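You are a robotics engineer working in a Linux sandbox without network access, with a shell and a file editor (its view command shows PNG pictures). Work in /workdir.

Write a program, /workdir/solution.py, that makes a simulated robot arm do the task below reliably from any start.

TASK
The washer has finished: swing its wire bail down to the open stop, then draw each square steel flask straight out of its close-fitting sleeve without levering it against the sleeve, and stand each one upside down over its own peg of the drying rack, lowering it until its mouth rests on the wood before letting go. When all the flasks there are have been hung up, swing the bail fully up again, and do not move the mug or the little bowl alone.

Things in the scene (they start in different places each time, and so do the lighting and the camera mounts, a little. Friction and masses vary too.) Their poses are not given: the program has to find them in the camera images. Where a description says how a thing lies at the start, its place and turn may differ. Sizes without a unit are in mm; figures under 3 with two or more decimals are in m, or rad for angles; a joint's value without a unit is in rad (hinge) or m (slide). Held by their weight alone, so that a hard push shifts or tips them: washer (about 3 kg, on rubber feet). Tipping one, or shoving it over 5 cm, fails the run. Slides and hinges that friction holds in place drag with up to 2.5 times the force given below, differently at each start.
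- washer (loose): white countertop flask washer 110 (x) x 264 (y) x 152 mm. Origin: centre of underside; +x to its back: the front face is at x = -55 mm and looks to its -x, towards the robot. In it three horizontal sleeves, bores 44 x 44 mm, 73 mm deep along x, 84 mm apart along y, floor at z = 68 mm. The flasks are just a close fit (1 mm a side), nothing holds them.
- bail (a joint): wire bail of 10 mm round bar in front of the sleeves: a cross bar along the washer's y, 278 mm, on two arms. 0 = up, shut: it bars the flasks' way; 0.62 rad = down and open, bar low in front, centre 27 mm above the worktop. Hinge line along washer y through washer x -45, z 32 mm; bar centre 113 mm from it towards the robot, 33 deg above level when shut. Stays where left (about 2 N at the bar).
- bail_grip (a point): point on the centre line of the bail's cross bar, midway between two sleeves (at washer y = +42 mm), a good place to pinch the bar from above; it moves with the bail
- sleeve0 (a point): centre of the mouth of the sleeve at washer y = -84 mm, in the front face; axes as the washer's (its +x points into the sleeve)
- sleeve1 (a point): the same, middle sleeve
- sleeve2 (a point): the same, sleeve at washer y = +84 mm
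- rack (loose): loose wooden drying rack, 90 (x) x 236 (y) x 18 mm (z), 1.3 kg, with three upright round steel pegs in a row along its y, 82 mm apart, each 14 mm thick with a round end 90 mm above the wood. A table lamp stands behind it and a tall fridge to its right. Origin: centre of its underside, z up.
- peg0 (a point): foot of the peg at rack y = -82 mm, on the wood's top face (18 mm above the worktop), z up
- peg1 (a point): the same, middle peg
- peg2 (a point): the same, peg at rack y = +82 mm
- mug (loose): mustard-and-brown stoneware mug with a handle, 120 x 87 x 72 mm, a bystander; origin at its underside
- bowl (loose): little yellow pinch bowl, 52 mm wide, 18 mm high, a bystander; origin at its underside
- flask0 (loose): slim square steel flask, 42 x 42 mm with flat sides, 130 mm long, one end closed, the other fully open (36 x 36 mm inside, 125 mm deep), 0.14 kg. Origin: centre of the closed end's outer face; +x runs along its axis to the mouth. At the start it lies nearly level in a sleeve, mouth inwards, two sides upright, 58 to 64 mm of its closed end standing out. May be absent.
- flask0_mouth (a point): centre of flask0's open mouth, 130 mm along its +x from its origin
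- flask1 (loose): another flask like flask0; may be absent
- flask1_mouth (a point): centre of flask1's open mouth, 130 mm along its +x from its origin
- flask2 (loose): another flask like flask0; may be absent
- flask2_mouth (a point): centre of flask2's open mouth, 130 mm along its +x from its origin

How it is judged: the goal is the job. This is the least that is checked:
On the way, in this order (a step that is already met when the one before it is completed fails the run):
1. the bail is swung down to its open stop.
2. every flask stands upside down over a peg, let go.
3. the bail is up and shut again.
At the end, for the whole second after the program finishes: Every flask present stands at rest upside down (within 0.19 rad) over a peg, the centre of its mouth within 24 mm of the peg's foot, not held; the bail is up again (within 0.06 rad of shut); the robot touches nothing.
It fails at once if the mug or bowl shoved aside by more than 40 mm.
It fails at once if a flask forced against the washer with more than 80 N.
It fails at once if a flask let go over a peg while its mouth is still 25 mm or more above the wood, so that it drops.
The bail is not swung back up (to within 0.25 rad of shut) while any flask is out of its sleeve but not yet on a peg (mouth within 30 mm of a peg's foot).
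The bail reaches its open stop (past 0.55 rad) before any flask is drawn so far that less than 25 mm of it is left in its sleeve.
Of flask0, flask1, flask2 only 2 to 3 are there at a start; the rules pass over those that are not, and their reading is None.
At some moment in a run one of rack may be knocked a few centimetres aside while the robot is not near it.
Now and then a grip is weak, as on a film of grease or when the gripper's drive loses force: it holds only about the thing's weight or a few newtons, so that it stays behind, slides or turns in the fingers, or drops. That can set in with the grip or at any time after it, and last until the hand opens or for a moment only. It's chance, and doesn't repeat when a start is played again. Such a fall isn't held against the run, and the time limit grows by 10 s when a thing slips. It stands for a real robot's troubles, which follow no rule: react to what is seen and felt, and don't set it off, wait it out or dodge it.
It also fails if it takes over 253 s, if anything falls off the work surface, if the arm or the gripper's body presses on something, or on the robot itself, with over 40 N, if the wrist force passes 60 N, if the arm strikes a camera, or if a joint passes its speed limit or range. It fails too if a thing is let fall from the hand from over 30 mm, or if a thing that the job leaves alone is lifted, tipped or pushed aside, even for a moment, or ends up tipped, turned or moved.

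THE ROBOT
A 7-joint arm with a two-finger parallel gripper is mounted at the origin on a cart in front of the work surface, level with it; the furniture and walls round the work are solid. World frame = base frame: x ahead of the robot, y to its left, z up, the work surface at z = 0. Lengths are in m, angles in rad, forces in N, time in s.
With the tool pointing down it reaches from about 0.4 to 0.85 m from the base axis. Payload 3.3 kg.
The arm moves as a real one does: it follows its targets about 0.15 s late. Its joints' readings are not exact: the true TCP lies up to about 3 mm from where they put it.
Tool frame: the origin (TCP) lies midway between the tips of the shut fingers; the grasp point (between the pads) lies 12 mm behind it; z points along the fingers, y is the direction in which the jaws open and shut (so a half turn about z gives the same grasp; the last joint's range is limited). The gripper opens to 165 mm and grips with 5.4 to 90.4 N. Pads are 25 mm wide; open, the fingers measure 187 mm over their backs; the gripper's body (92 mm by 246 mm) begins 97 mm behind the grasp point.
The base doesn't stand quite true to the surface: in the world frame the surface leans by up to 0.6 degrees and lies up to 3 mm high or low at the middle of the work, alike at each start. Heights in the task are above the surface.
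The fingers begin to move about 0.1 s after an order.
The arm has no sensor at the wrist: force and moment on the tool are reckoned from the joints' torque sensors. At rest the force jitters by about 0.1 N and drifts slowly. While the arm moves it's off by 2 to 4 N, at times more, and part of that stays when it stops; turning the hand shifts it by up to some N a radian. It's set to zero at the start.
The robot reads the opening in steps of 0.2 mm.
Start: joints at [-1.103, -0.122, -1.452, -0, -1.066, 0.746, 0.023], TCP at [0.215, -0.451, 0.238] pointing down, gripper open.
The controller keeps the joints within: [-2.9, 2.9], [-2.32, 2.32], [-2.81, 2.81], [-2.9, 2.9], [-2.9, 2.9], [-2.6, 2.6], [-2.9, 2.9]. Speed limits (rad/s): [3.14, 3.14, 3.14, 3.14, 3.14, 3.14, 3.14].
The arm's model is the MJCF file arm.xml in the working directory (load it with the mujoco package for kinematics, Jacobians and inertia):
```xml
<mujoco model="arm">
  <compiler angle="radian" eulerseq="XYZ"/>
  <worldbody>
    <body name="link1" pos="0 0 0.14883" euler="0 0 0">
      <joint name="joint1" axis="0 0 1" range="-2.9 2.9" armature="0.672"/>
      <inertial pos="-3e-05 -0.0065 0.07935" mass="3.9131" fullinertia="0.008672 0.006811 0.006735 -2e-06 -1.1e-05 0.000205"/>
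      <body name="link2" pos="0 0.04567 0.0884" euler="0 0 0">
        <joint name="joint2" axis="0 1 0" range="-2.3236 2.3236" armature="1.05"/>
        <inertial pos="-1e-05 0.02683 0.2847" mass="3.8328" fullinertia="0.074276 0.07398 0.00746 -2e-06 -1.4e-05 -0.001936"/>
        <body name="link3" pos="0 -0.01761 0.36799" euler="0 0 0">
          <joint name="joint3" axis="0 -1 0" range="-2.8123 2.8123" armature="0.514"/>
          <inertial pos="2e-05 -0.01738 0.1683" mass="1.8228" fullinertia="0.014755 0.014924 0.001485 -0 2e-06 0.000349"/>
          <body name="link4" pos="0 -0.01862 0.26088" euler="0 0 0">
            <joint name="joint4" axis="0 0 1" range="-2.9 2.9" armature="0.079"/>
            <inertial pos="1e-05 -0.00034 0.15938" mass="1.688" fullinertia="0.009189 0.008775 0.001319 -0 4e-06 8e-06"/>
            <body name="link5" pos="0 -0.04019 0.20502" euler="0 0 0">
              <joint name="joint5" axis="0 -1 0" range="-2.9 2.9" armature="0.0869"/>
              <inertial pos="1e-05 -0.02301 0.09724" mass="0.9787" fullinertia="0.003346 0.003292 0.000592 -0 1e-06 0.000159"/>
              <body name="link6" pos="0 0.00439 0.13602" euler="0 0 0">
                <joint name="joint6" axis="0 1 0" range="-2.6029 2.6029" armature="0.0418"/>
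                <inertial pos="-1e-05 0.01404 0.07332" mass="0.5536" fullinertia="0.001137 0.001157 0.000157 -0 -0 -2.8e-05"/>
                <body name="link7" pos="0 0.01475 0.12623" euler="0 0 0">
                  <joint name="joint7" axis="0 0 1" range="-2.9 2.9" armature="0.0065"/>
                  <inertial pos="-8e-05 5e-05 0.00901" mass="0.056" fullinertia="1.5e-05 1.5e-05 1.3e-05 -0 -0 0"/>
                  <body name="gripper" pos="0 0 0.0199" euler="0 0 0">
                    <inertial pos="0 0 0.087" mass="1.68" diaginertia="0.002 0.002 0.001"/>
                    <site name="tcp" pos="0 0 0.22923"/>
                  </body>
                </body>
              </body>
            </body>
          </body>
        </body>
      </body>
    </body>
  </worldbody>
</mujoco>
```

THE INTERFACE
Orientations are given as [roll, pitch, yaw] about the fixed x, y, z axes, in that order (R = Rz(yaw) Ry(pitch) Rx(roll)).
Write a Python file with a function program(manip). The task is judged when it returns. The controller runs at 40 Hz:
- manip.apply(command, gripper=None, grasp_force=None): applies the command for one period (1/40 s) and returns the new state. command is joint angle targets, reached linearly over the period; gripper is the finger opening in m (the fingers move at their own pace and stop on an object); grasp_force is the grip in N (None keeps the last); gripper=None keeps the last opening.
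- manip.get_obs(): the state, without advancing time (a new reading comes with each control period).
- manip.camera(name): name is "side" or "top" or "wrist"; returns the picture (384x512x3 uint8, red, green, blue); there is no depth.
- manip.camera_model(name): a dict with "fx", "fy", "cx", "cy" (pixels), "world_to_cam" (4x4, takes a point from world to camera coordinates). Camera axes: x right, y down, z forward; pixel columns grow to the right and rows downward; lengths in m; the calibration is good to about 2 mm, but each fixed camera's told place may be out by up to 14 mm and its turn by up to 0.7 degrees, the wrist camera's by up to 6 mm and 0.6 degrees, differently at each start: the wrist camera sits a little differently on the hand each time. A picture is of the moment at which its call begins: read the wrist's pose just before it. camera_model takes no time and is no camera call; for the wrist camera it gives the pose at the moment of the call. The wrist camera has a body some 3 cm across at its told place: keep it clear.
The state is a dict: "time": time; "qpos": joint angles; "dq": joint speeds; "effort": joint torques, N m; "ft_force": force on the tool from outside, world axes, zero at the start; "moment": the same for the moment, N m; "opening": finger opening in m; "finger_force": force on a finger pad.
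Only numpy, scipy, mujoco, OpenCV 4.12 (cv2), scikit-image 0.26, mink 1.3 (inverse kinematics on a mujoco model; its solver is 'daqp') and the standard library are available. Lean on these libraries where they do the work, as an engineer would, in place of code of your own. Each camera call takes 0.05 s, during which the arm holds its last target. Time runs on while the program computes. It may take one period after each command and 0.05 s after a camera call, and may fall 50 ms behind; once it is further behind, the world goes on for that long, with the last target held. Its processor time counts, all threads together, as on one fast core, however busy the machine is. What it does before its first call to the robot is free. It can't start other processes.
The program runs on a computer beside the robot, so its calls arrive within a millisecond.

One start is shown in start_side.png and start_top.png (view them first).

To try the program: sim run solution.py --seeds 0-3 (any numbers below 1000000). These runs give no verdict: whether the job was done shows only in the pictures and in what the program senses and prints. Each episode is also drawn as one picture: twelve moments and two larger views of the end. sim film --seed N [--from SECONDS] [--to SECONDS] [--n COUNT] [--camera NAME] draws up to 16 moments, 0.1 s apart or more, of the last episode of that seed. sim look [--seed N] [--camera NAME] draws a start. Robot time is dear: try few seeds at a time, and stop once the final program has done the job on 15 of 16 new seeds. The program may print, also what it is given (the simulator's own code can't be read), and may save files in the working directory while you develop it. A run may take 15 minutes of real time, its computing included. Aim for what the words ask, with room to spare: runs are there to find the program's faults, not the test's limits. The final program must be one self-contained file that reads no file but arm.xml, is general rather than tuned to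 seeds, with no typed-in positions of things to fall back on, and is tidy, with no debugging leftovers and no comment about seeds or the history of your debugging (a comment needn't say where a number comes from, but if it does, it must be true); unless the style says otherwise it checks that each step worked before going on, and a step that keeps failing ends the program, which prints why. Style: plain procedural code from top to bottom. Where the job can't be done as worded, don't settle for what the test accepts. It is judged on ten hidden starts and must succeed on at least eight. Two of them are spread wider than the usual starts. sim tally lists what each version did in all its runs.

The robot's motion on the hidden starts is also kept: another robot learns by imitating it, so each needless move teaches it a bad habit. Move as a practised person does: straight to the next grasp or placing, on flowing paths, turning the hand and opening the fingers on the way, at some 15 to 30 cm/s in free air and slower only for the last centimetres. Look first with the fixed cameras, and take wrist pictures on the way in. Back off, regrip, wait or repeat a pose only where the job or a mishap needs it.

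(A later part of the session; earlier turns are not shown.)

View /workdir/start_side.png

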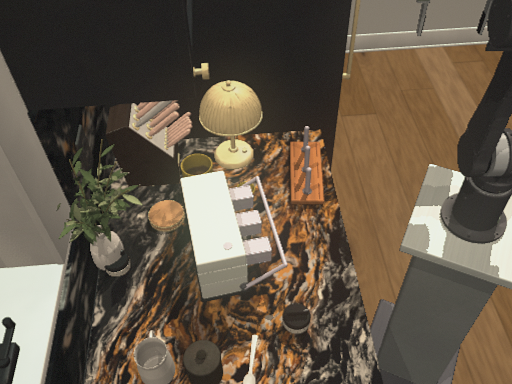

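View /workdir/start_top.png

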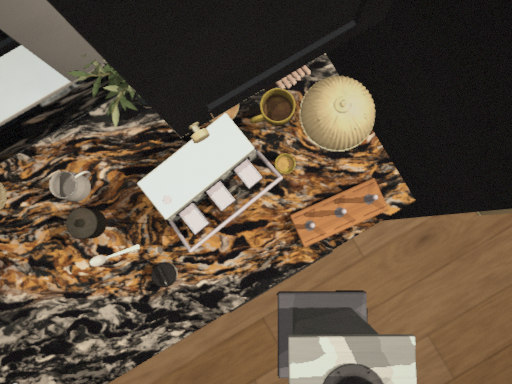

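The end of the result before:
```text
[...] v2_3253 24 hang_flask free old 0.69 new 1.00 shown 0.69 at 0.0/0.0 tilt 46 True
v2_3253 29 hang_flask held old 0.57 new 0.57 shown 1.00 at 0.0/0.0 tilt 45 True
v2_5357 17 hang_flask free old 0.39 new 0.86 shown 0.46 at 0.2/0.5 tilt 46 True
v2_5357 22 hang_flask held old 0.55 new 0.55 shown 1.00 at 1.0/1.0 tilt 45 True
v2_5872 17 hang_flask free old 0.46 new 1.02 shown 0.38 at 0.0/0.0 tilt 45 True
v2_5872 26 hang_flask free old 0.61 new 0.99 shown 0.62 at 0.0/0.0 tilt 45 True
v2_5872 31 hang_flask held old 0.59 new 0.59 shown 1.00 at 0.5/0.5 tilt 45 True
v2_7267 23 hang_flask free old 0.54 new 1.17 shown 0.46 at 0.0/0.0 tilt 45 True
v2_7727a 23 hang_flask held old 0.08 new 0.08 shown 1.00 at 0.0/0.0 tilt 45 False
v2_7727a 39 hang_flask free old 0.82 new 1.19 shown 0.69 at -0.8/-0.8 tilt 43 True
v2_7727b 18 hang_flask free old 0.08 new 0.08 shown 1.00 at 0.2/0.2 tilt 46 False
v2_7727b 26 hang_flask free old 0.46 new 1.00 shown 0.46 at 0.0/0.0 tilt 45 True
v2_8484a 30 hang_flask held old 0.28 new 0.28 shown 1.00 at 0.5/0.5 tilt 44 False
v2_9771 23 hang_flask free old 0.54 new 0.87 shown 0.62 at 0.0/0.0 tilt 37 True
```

```bash
cd /workdir && md5sum solution.py; sim run solution.py --seeds 108-111 && cd dev && python ends.py 108 109 110 111
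```

```text
bc17d3841821b02b745c1d1cbed1bf1e  solution.py
seed 108: ran (32.12 s, 0.12 s of it while the program computed)
  peaks (forces smoothed over 0.04 s; joint_speed as a share of its limit): {'wrist_N': 20.37, 'joint_speed': 0.47}
  printed:
    At 13.0 s the grip has gone weak.
    Done: every flask is on a peg and the bail is shut.
seed 109: ran (46.45 s, 0.1 s of it while the program computed)
  peaks (forces smoothed over 0.04 s; joint_speed as a share of its limit): {'wrist_N': 18.91, 'joint_speed': 0.64}
  printed:
    At 34.9 s the grip has gone weak.
    Done: every flask is on a peg and the bail is shut.
seed 110: ran (41.22 s, 0.17 s of it while the program computed)
  peaks (forces smoothed over 0.04 s; joint_speed as a share of its limit): {'wrist_N': 17.86, 'joint_speed': 0.6}
  printed:
    At 2.5 s the rack is found 11 mm from where it was thought to be.
    Done: every flask is on a peg and the bail is shut.
seed 111: ran (33.36 s, 0.26 s of it while the program computed)
  peaks (forces smoothed over 0.04 s; joint_speed as a share of its limit): {'wrist_N': 19.54, 'joint_speed': 0.43}
  printed:
    At 18.7 s the grip has gone weak.
    At 18.8 s a flask got away or needs a fresh grip.
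    At 23.6 s the rack is found 33 mm from where it was thought to be.
    Done: every flask is on a peg and the bail is shut.
seed 108 drawn, picture: /workdir/pics/film_60_108.png
seed 109 drawn, picture: /workdir/pics/film_60_109.png
seed 110 drawn, picture: /workdir/pics/film_60_110.png
seed 111 drawn, picture: /workdir/pics/film_60_111.png
4 run
```

View /workdir/dev/e.png

```bash
cd /workdir && sim film --seed 109 --from 33.5 --to 41 --n 16 --camera wrist; sim tally | tail -4
```

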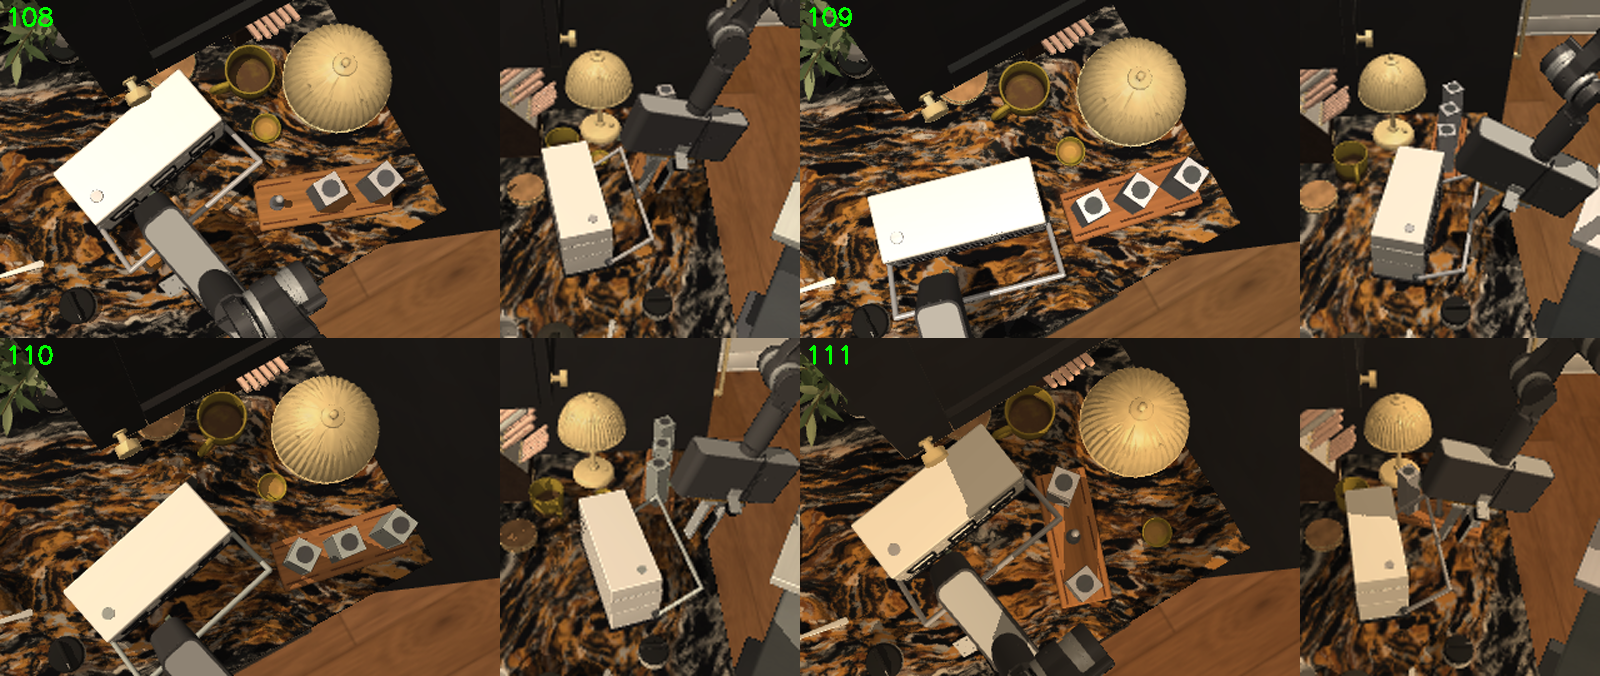

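```text
picture: /workdir/pics/part_8_109.png
version 14, solution.py: 4 runs, on seeds 100-103; peak wrist force 20 N, highest fall 0 mm, largest shift of a thing to be left alone 0 mm
version 15, solution.py: 4 runs, on seeds 104-107; peak wrist force 21 N, highest fall 0 mm, largest shift of a thing to be left alone 0 mm
version 16, dev/logged.py: 1 runs, on seeds 104; peak wrist force 16 N, highest fall 0 mm, largest shift of a thing to be left alone 0 mm
version 17, solution.py as it stands: 4 runs, on seeds 108-111; peak wrist force 20 N, highest fall 0 mm, largest shift of a thing to be left alone 0 mm
```

View /workdir/pics/part_8_109.png

View /workdir/pics/film_60_111.png

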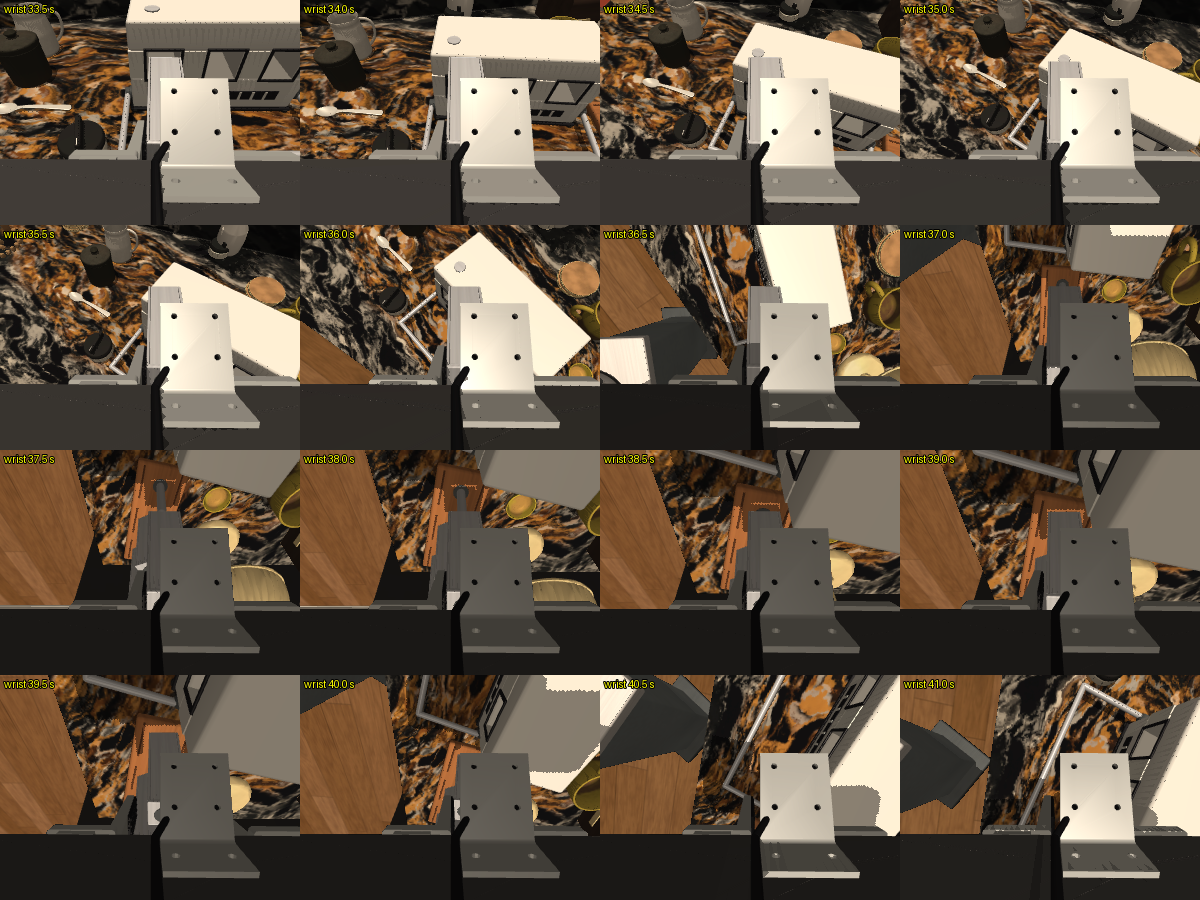

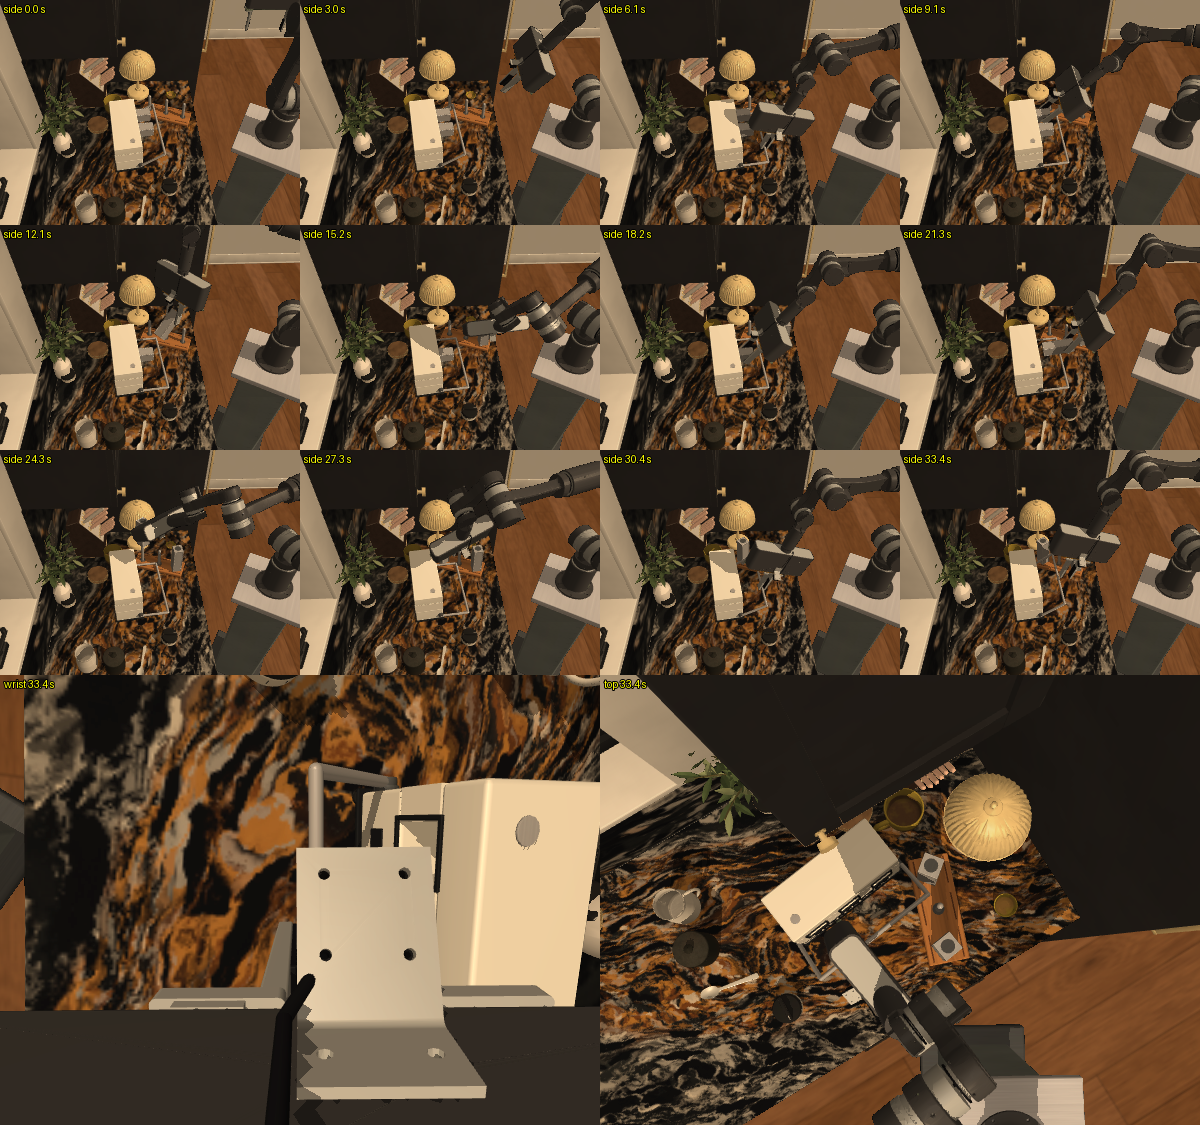

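```bash
cd /workdir && sim run solution.py --seeds 112-115 && cd dev && python ends.py 112 113 114 115
```

```text
seed 112: ran (45.95 s, 0.28 s of it while the program computed)
  peaks (forces smoothed over 0.04 s; joint_speed as a share of its limit): {'wrist_N': 21.85, 'joint_speed': 0.62}
  printed:
    At 31.8 s the grip has gone weak.
    At 32.0 s a flask got away or needs a fresh grip.
    At 32.2 s the rack is found 22 mm from where it was thought to be.
    Done: every flask is on a peg and the bail is shut.
seed 113: ran (32.99 s, 0.19 s of it while the program computed)
  peaks (forces smoothed over 0.04 s; joint_speed as a share of its limit): {'wrist_N': 18.23, 'joint_speed': 0.63}
  printed:
    At 2.6 s the rack is found 16 mm from where it was thought to be.
    Done: every flask is on a peg and the bail is shut.
seed 114: ran (40.26 s, 0.16 s of it while the program computed)
  peaks (forces smoothed over 0.04 s; joint_speed as a share of its limit): {'wrist_N': 19.68, 'joint_speed': 0.6}
  printed:
    At 18.7 s the grip has gone weak.
    At 18.8 s a flask got away or needs a fresh grip.
    Done: every flask is on a peg and the bail is shut.
seed 115: ran (33.71 s, 0.16 s of it while the program computed)
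  peaks (forces smoothed over 0.04 s; joint_speed as a share of its limit): {'wrist_N': 17.39, 'joint_speed': 0.64}
  printed:
    At 10.9 s the rack is found 32 mm from where it was thought to be.
    Done: every flask is on a peg and the bail is shut.
seed 112 drawn, picture: /workdir/pics/film_64_112.png
seed 113 drawn, picture: /workdir/pics/film_64_113.png
seed 114 drawn, picture: /workdir/pics/film_64_114.png
seed 115 drawn, picture: /workdir/pics/film_64_115.png
4 run
```

View /workdir/dev/e.png

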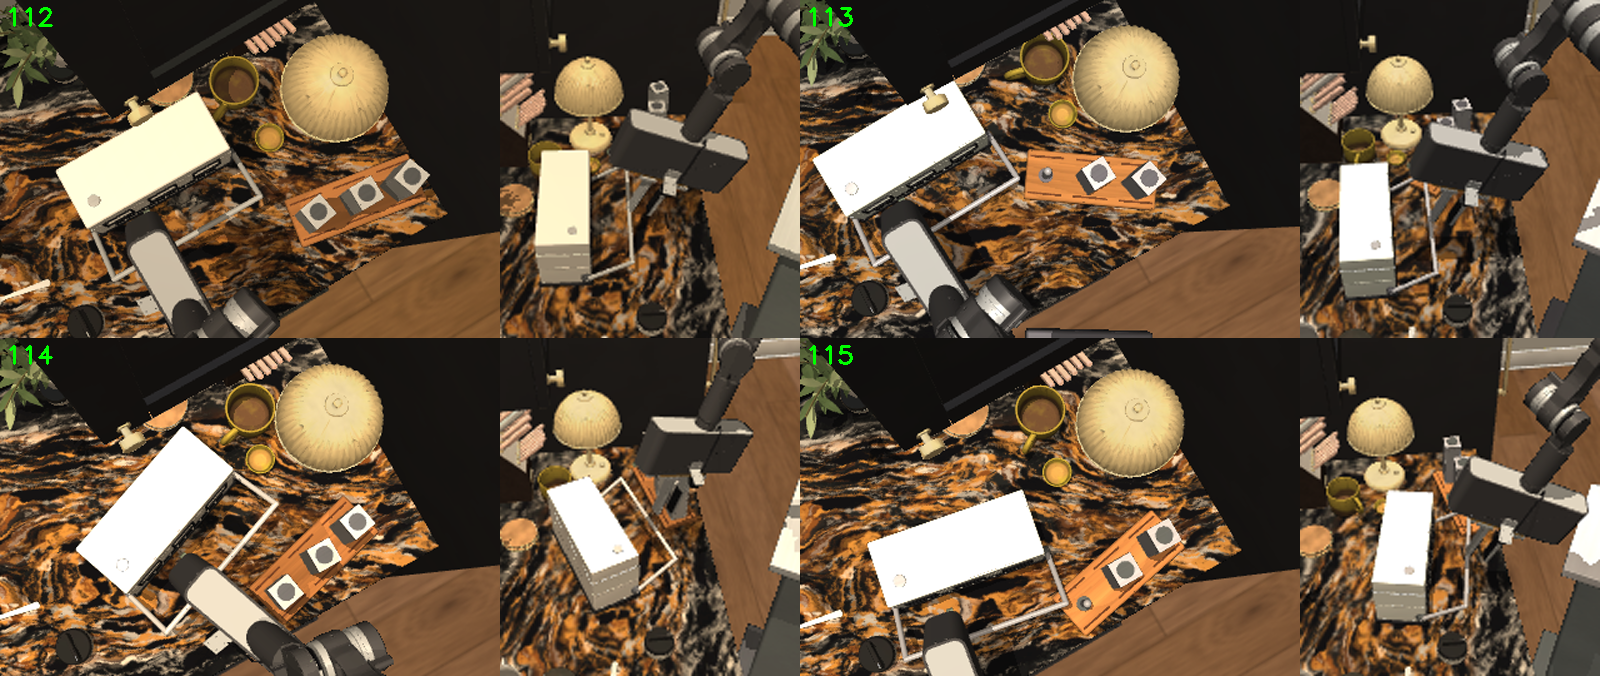

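```bash
cd /workdir && cat > dev/t28.py <<'EOF'
from show import *
for f in sorted(glob.glob('dev/data/v2_*.pkl')):
    n=f[9:-4]
    if n[-1] in 'abc': continue
    log,pics=load(n)
    for i in range(1,len(log)):
        if log[i][2]==0 and log[i-1][2]!=0 and log[i][3]==45:
            j=i
            while j<len(log)-1 and np.allclose(log[j][1],log[i][1]) and log[j][2]==0: j+=1
            print(n,'%.1f'%log[j][4]['time'],j-i,[round(l[4]['finger_force']) for l in log[j-5:j]],[round(l[4]['finger_force']) for l in log[j:j+24:2]])
EOF
python dev/t28.py
```

```text
v2_0393 9.8 11 [0, 0, 23, 45, 45] [45, 45, 45, 45, 45, 45, 45, 45, 45, 45, 45, 45]
v2_0393 19.8 11 [0, 0, 24, 45, 45] [45, 45, 45, 45, 45, 45, 45, 45, 45, 45, 45, 45]
v2_0393 29.4 11 [0, 0, 22, 45, 45] [45, 45, 45, 45, 34, 8, 8, 8, 8, 0, 0, 0]
v2_0393 31.8 21 [0, 0, 0, 0, 0] [0, 0, 0, 0, 0, 0, 0, 0, 0, 0, 0, 0]
v2_0393 33.5 11 [0, 0, 22, 45, 45] [45, 45, 45, 45, 45, 45, 45, 45, 45, 45, 45, 45]
v2_0698 10.1 11 [0, 0, 26, 45, 45] [45, 45, 45, 45, 45, 45, 45, 45, 45, 45, 45, 45]
v2_0698 19.0 11 [0, 0, 24, 45, 45] [45, 45, 45, 45, 45, 45, 45, 45, 45, 45, 45, 45]
v2_1448 10.2 11 [0, 0, 24, 45, 45] [45, 45, 45, 45, 45, 45, 45, 45, 45, 45, 45, 45]
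v2_1448 20.0 11 [0, 0, 25, 45, 45] [45, 45, 45, 45, 45, 45, 45, 45, 45, 45, 45, 45]
v2_1448 29.8 11 [0, 0, 22, 45, 45] [45, 45, 45, 45, 45, 45, 45, 45, 45, 45, 45, 45]
v2_2237 9.9 11 [0, 0, 25, 45, 45] [45, 45, 45, 45, 45, 45, 45, 45, 45, 45, 45, 45]
v2_2237 20.2 11 [0, 0, 25, 45, 45] [45, 45, 45, 45, 45, 45, 45, 45, 45, 45, 45, 45]
v2_2237 30.4 11 [0, 0, 23, 45, 45] [45, 45, 45, 45, 45, 45, 45, 45, 45, 45, 45, 45]
v2_2465 10.0 11 [0, 0, 22, 45, 45] [45, 45, 45, 45, 45, 45, 45, 45, 45, 45, 45, 45]
v2_2465 20.1 11 [0, 0, 21, 45, 45] [45, 45, 45, 45, 45, 45, 45, 45, 45, 45, 45, 45]
v2_2552 10.2 11 [0, 0, 26, 45, 45] [45, 45, 45, 45, 45, 45, 45, 45, 45, 45, 45, 45]
v2_2552 19.4 11 [0, 0, 26, 45, 45] [45, 45, 45, 45, 45, 45, 45, 45, 45, 45, 45, 45]
v2_3253 9.9 11 [0, 0, 25, 45, 45] [45, 45, 45, 45, 45, 45, 45, 45, 45, 45, 45, 45]
v2_3253 19.4 11 [0, 0, 29, 45, 45] [45, 45, 45, 45, 45, 45, 45, 45, 45, 45, 45, 45]
v2_3253 28.4 11 [0, 0, 27, 45, 45] [45, 45, 45, 45, 45, 45, 45, 45, 45, 45, 45, 45]
v2_5049 10.1 11 [0, 0, 26, 45, 45] [45, 45, 45, 45, 45, 45, 45, 45, 45, 45, 45, 45]
v2_5049 19.5 11 [0, 0, 24, 45, 45] [45, 45, 45, 45, 45, 45, 45, 45, 45, 45, 45, 45]
v2_5049 29.4 11 [0, 0, 23, 45, 45] [45, 45, 45, 45, 45, 45, 45, 45, 45, 45, 45, 45]
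v2_5357 9.9 11 [0, 0, 26, 45, 45] [45, 45, 45, 45, 45, 45, 45, 45, 45, 45, 45, 45]
v2_5357 21.4 11 [0, 0, 23, 45, 45] [45, 45, 45, 45, 45, 45, 45, 45, 45, 45, 45, 45]
v2_5357 31.8 11 [0, 0, 21, 45, 45] [45, 45, 45, 45, 45, 45, 45, 45, 45, 45, 45, 45]
v2_5872 9.8 11 [0, 0, 23, 45, 45] [45, 45, 45, 45, 45, 45, 45, 45, 45, 45, 45, 45]
v2_5872 19.0 11 [0, 0, 23, 45, 45] [45, 45, 45, 45, 45, 45, 45, 45, 45, 45, 45, 45]
v2_5872 28.6 11 [0, 0, 24, 45, 45] [45, 45, 45, 45, 45, 45, 45, 45, 45, 45, 45, 45]
v2_7267 10.2 11 [0, 0, 22, 45, 45] [45, 45, 45, 45, 45, 45, 45, 45, 45, 45, 45, 45]
v2_7267 20.2 11 [0, 0, 28, 45, 45] [45, 45, 45, 45, 45, 45, 45, 45, 45, 45, 45, 45]
v2_7267 30.0 11 [0, 0, 23, 45, 45] [45, 45, 45, 45, 45, 45, 45, 45, 45, 45, 45, 45]
v2_8235 10.0 11 [0, 0, 24, 45, 45] [45, 45, 45, 45, 45, 45, 45, 45, 45, 45, 45, 45]
v2_8235 19.6 11 [0, 0, 23, 45, 45] [45, 45, 45, 45, 45, 45, 45, 45, 45, 45, 45, 45]
v2_8235 30.1 11 [0, 0, 23, 45, 45] [45, 45, 45, 45, 45, 45, 45, 45, 45, 45, 45, 45]
v2_9670 9.9 11 [0, 0, 23, 45, 45] [45, 45, 45, 45, 45, 45, 45, 45, 45, 45, 45, 45]
v2_9670 19.6 11 [0, 0, 23, 45, 45] [45, 45, 45, 45, 45, 45, 45, 45, 45, 45, 45, 45]
v2_9771 10.0 11 [0, 0, 24, 45, 45] [45, 45, 45, 45, 45, 45, 45, 45, 45, 45, 45, 45]
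v2_9771 20.5 11 [0, 0, 23, 45, 45] [45, 45, 45, 45, 45, 45, 45, 45, 45, 45, 45, 45]
v2_9795 10.0 11 [0, 0, 23, 45, 45] [45, 45, 45, 45, 45, 45, 45, 45, 45, 45, 45, 45]
v2_9795 19.5 11 [0, 0, 28, 45, 45] [45, 45, 45, 45, 45, 45, 45, 45, 45, 45, 45, 45]
v2_9795 31.3 11 [0, 0, 22, 45, 45] [45, 45, 45, 45, 45, 45, 45, 45, 45, 45, 45, 45]
```

```bash
cd /workdir && sim run solution.py --seeds 116-119 && cd dev && python ends.py 116 117 118 119
```

```text
seed 116: ran (33.12 s, 0.24 s of it while the program computed)
  peaks (forces smoothed over 0.04 s; joint_speed as a share of its limit): {'wrist_N': 18.51, 'joint_speed': 0.62}
  printed:
    At 12.9 s the grip has gone weak.
    Done: every flask is on a peg and the bail is shut.
seed 117: ran (33.57 s, 0.23 s of it while the program computed)
  peaks (forces smoothed over 0.04 s; joint_speed as a share of its limit): {'wrist_N': 19.25, 'joint_speed': 0.62}
  printed:
    Done: every flask is on a peg and the bail is shut.
seed 118: ran (32.25 s, 0.23 s of it while the program computed)
  peaks (forces smoothed over 0.04 s; joint_speed as a share of its limit): {'wrist_N': 20.01, 'joint_speed': 0.6}
  printed:
    Done: every flask is on a peg and the bail is shut.
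seed 119: ran (34.72 s, 0.17 s of it while the program computed)
  peaks (forces smoothed over 0.04 s; joint_speed as a share of its limit): {'wrist_N': 17.8, 'joint_speed': 0.62}
  printed:
    At 2.6 s the rack is found 13 mm from where it was thought to be.
    At 19.9 s the grip has gone weak.
    At 20.1 s a flask got away or needs a fresh grip.
    At 21.1 s the grip has gone weak.
    At 21.3 s a flask got away or needs a fresh grip.
    At 32.7 s the rack is found 29 mm from where it was thought to be.
    Done: every flask is on a peg and the bail is shut.
seed 116 drawn, picture: /workdir/pics/film_68_116.png
seed 117 drawn, picture: /workdir/pics/film_68_117.png
seed 118 drawn, picture: /workdir/pics/film_68_118.png
seed 119 drawn, picture: /workdir/pics/film_68_119.png
4 run
```

View /workdir/dev/e.png

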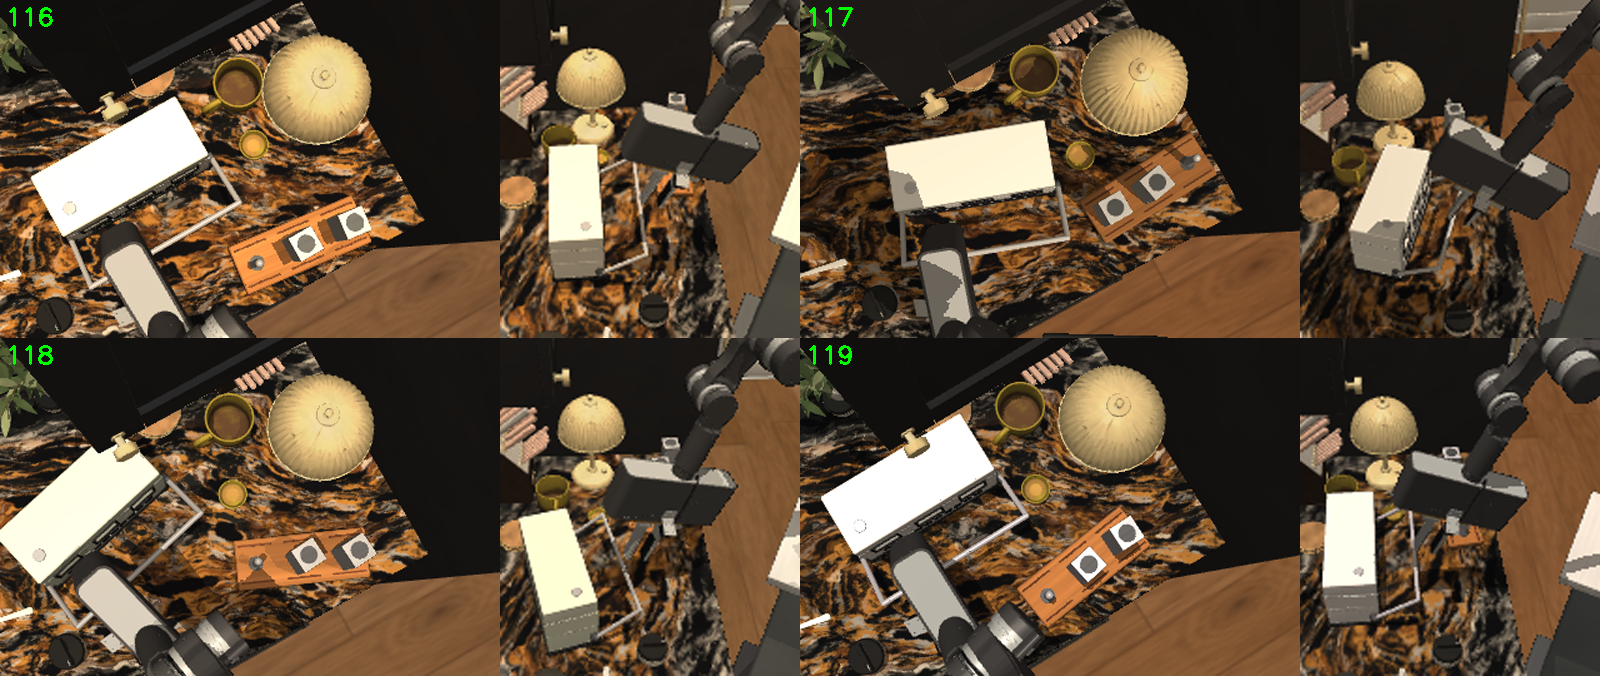

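```bash
cd /workdir && sim run solution.py --seeds 120-123 && cd dev && python ends.py 120 121 122 123 && python - <<'EOF'
import cv2,glob,numpy as np
from viz import sheet
ims=[]
for n in range(108,124):
    f=max(glob.glob(f'/workdir/pics/film_*_{n}.png'),key=lambda f:int(f.split('_')[-2]));im=cv2.imread(f)
    a=cv2.resize(im[75:185,95:205],(330,330),interpolation=cv2.INTER_CUBIC)
    ims.append(cv2.putText(a,str(n),(5,25),0,.8,(0,255,0),2))
sheet(ims,'/workdir/dev/w.png',4)
EOF
```

```text
seed 120: ran (37.96 s, 0.08 s of it while the program computed)
  peaks (forces smoothed over 0.04 s; joint_speed as a share of its limit): {'wrist_N': 21.35, 'joint_speed': 0.63}
  printed:
    At 2.5 s the rack is found 13 mm from where it was thought to be.
    At 11.9 s the grip has gone weak.
    At 12.1 s a flask got away or needs a fresh grip.
    At 13.4 s the grip has gone weak.
    At 13.6 s a flask got away or needs a fresh grip.
    Done: every flask is on a peg and the bail is shut.
seed 121: ran (43.24 s, 0.17 s of it while the program computed)
  peaks (forces smoothed over 0.04 s; joint_speed as a share of its limit): {'wrist_N': 18.49, 'joint_speed': 0.62}
  printed:
    At 28.6 s the grip has gone weak.
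    At 28.9 s a flask got away or needs a fresh grip.
    At 33.7 s the rack is found 21 mm from where it was thought to be.
    Done: every flask is on a peg and the bail is shut.
seed 122: ran (33.66 s, 0.06 s of it while the program computed)
  peaks (forces smoothed over 0.04 s; joint_speed as a share of its limit): {'wrist_N': 16.5, 'joint_speed': 0.63}
  printed:
    At 2.2 s the rack is found 15 mm from where it was thought to be.
    Done: every flask is on a peg and the bail is shut.
seed 123: ran (41.79 s, 0.17 s of it while the program computed)
  peaks (forces smoothed over 0.04 s; joint_speed as a share of its limit): {'wrist_N': 17.95, 'joint_speed': 0.62}
  printed:
    Done: every flask is on a peg and the bail is shut.
seed 120 drawn, picture: /workdir/pics/film_72_120.png
seed 121 drawn, picture: /workdir/pics/film_72_121.png
seed 122 drawn, picture: /workdir/pics/film_72_122.png
seed 123 drawn, picture: /workdir/pics/film_72_123.png
4 run
```

View /workdir/dev/e.png

View /workdir/dev/w.png

```bash
cd /workdir && sim tally | tail -6; md5sum solution.py; wc -l solution.py; grep -n -i -E "seed|debug|todo|open\(|pickle" solution.py; sim film --seed 120 --from 9.5 --to 17 --n 16 --camera wrist
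```

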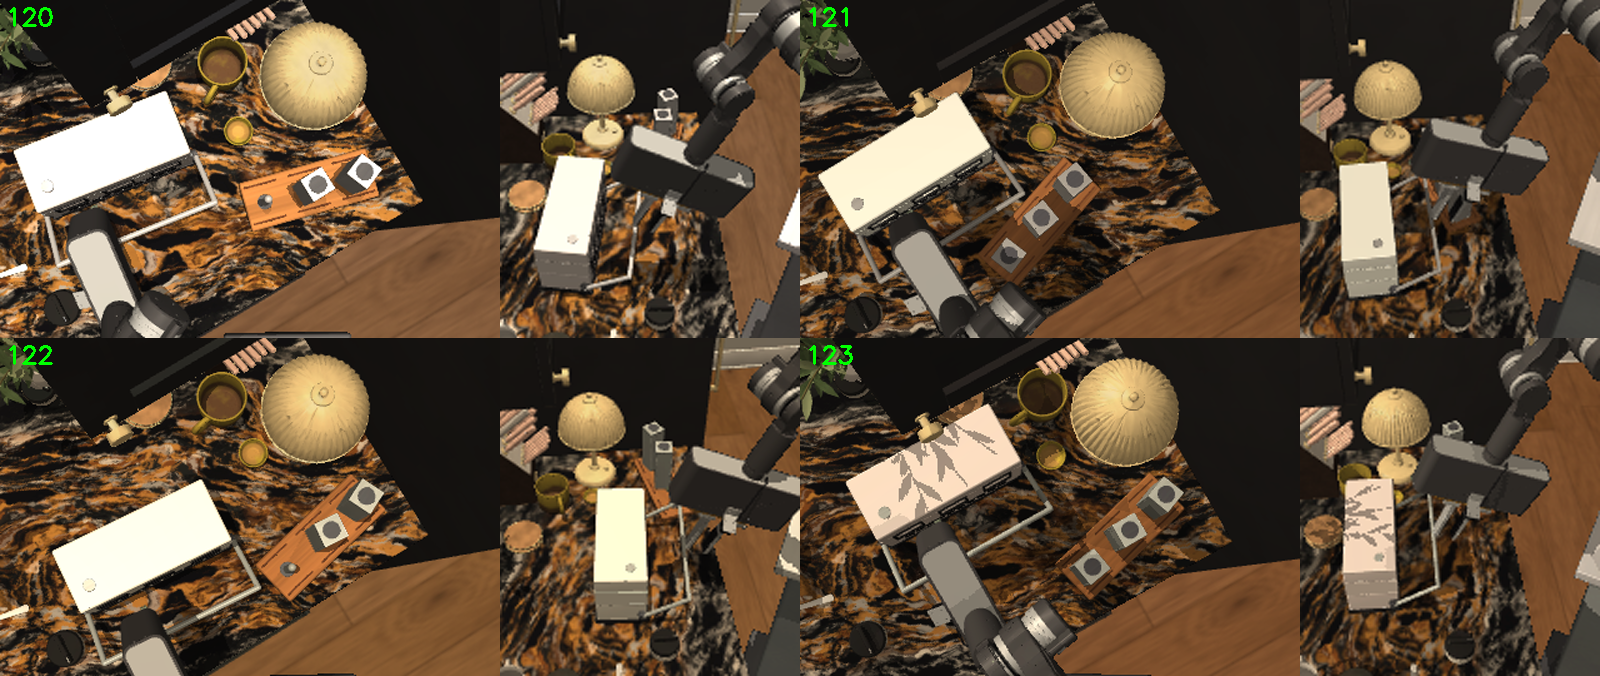

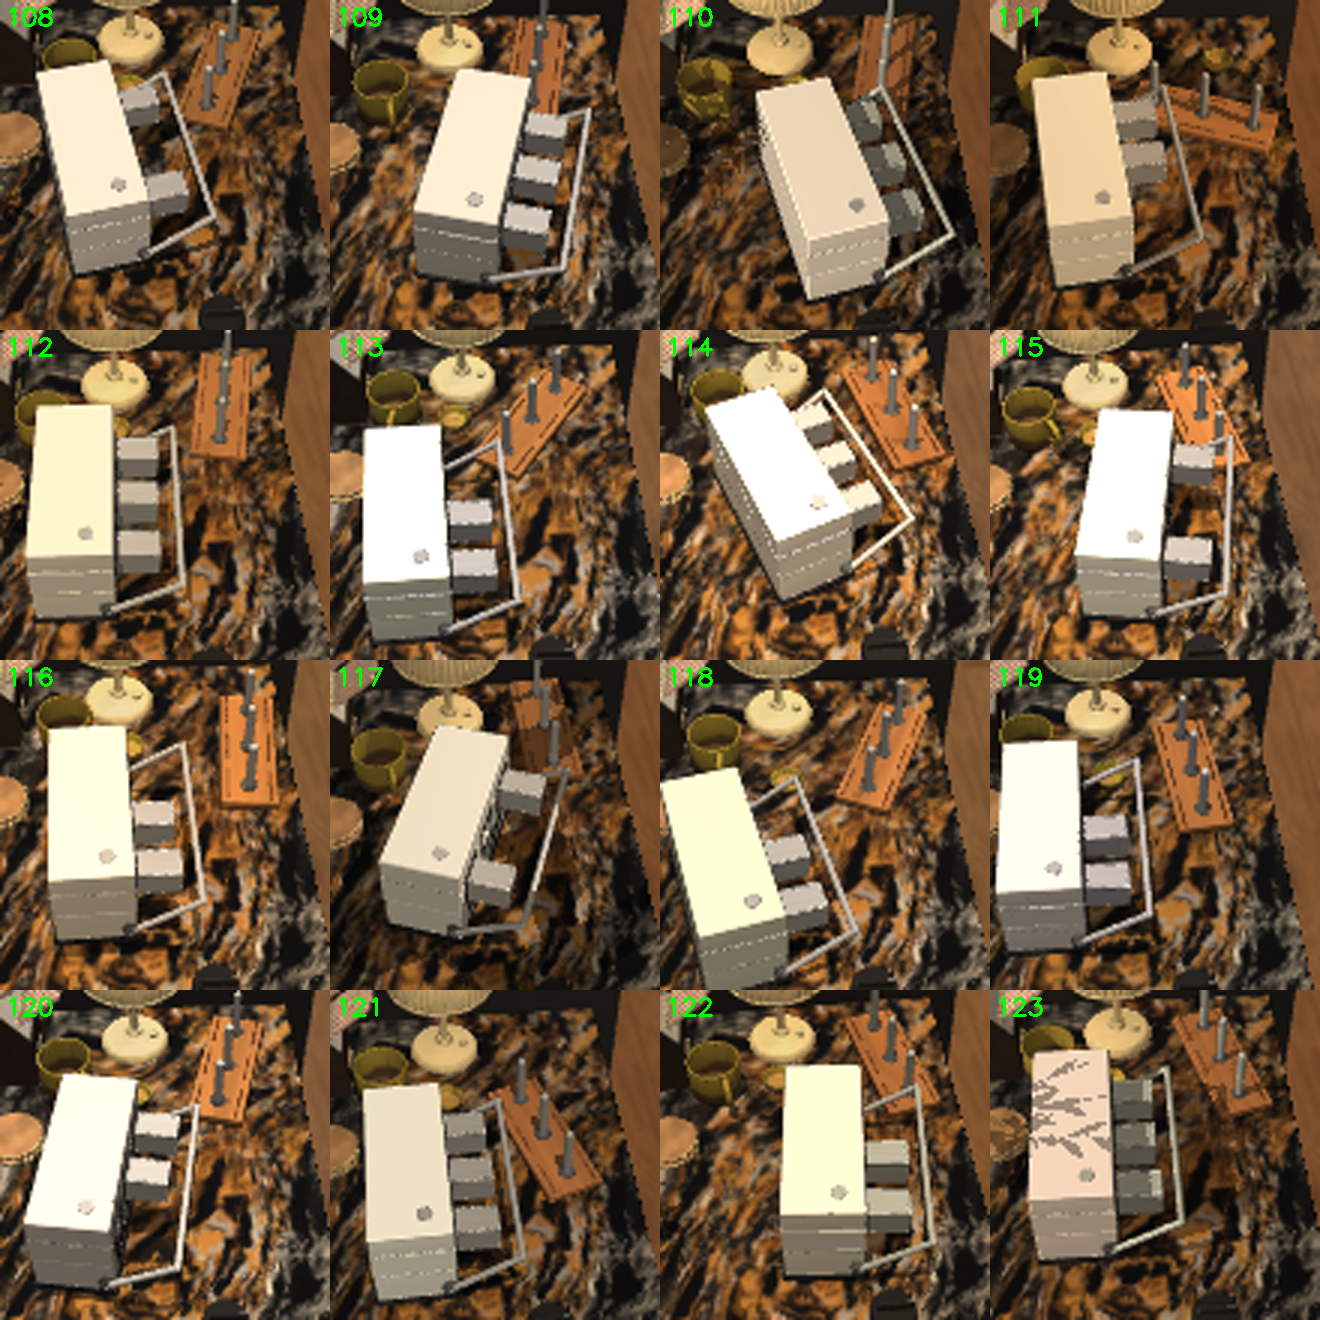

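```text
version 12, dev/logged.py: 3 runs, on seeds 1020,1028,1034; peak wrist force 20 N, highest fall 0 mm, largest shift of a thing to be left alone 0 mm
version 13, dev/logged.py: 1 runs, on seeds 9; peak wrist force 17 N, highest fall 80 mm, largest shift of a thing to be left alone 0 mm
version 14, solution.py: 4 runs, on seeds 100-103; peak wrist force 20 N, highest fall 0 mm, largest shift of a thing to be left alone 0 mm
version 15, solution.py: 4 runs, on seeds 104-107; peak wrist force 21 N, highest fall 0 mm, largest shift of a thing to be left alone 0 mm
version 16, dev/logged.py: 1 runs, on seeds 104; peak wrist force 16 N, highest fall 0 mm, largest shift of a thing to be left alone 0 mm
version 17, solution.py as it stands: 16 runs, on seeds 108-123; peak wrist force 22 N, highest fall 2 mm, largest shift of a thing to be left alone 0 mm
bc17d3841821b02b745c1d1cbed1bf1e  solution.py
1501 solution.py
picture: /workdir/pics/part_9_120.png
```

View /workdir/pics/part_9_120.png

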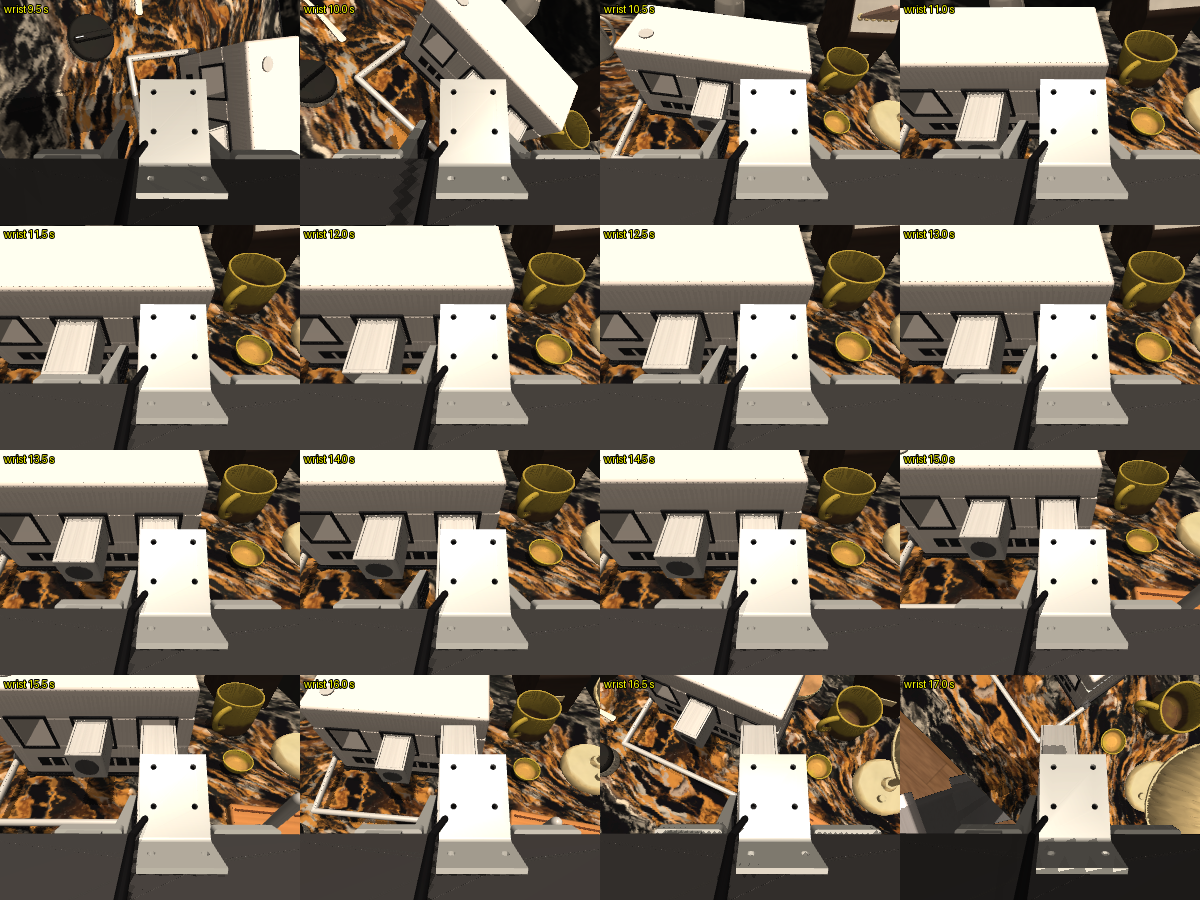

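```bash
cd /workdir && sim film --seed 120 --from 4 --to 9.5 --n 16 --camera side
```

```text
picture: /workdir/pics/part_10_120.png
```

View /workdir/pics/part_10_120.png

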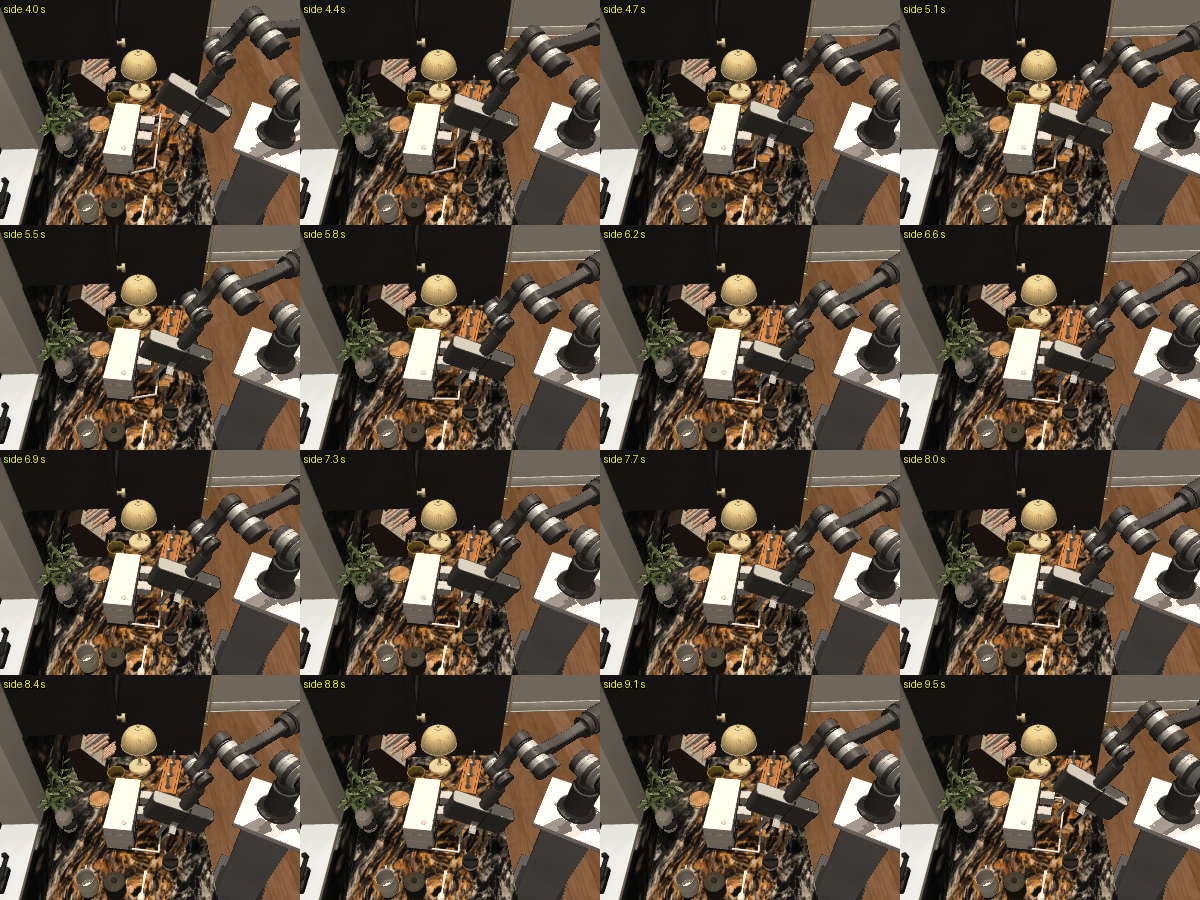

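```bash
cd /workdir && sim film --seed 120 --from 5.9 --to 8.9 --n 6 --camera wrist
```

```text
picture: /workdir/pics/part_11_120.png
```

View /workdir/pics/part_11_120.png

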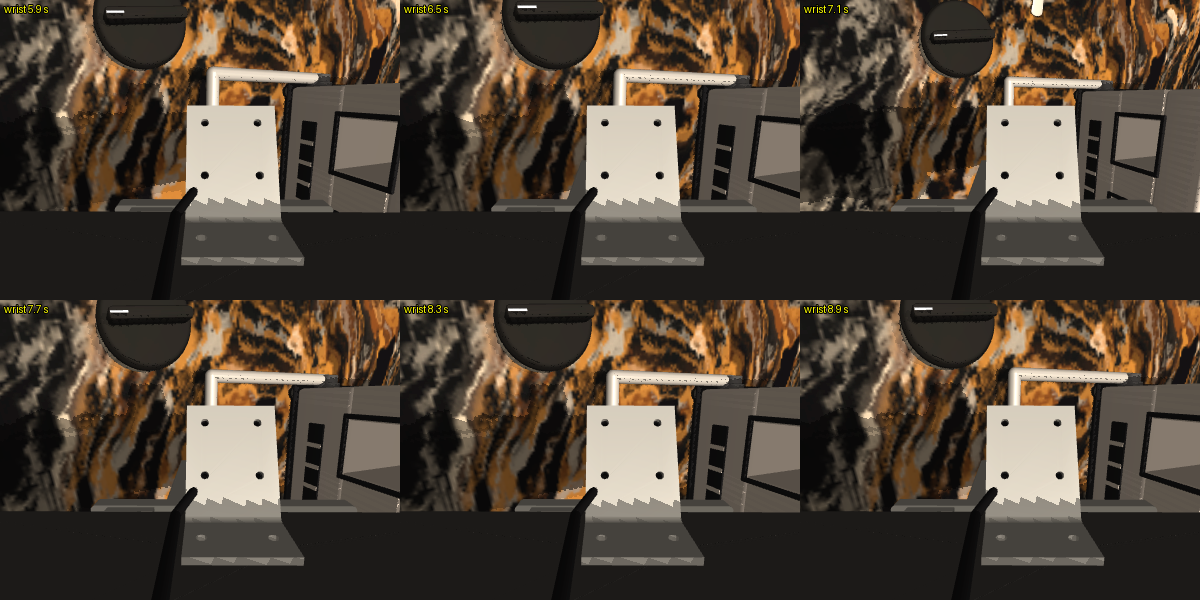

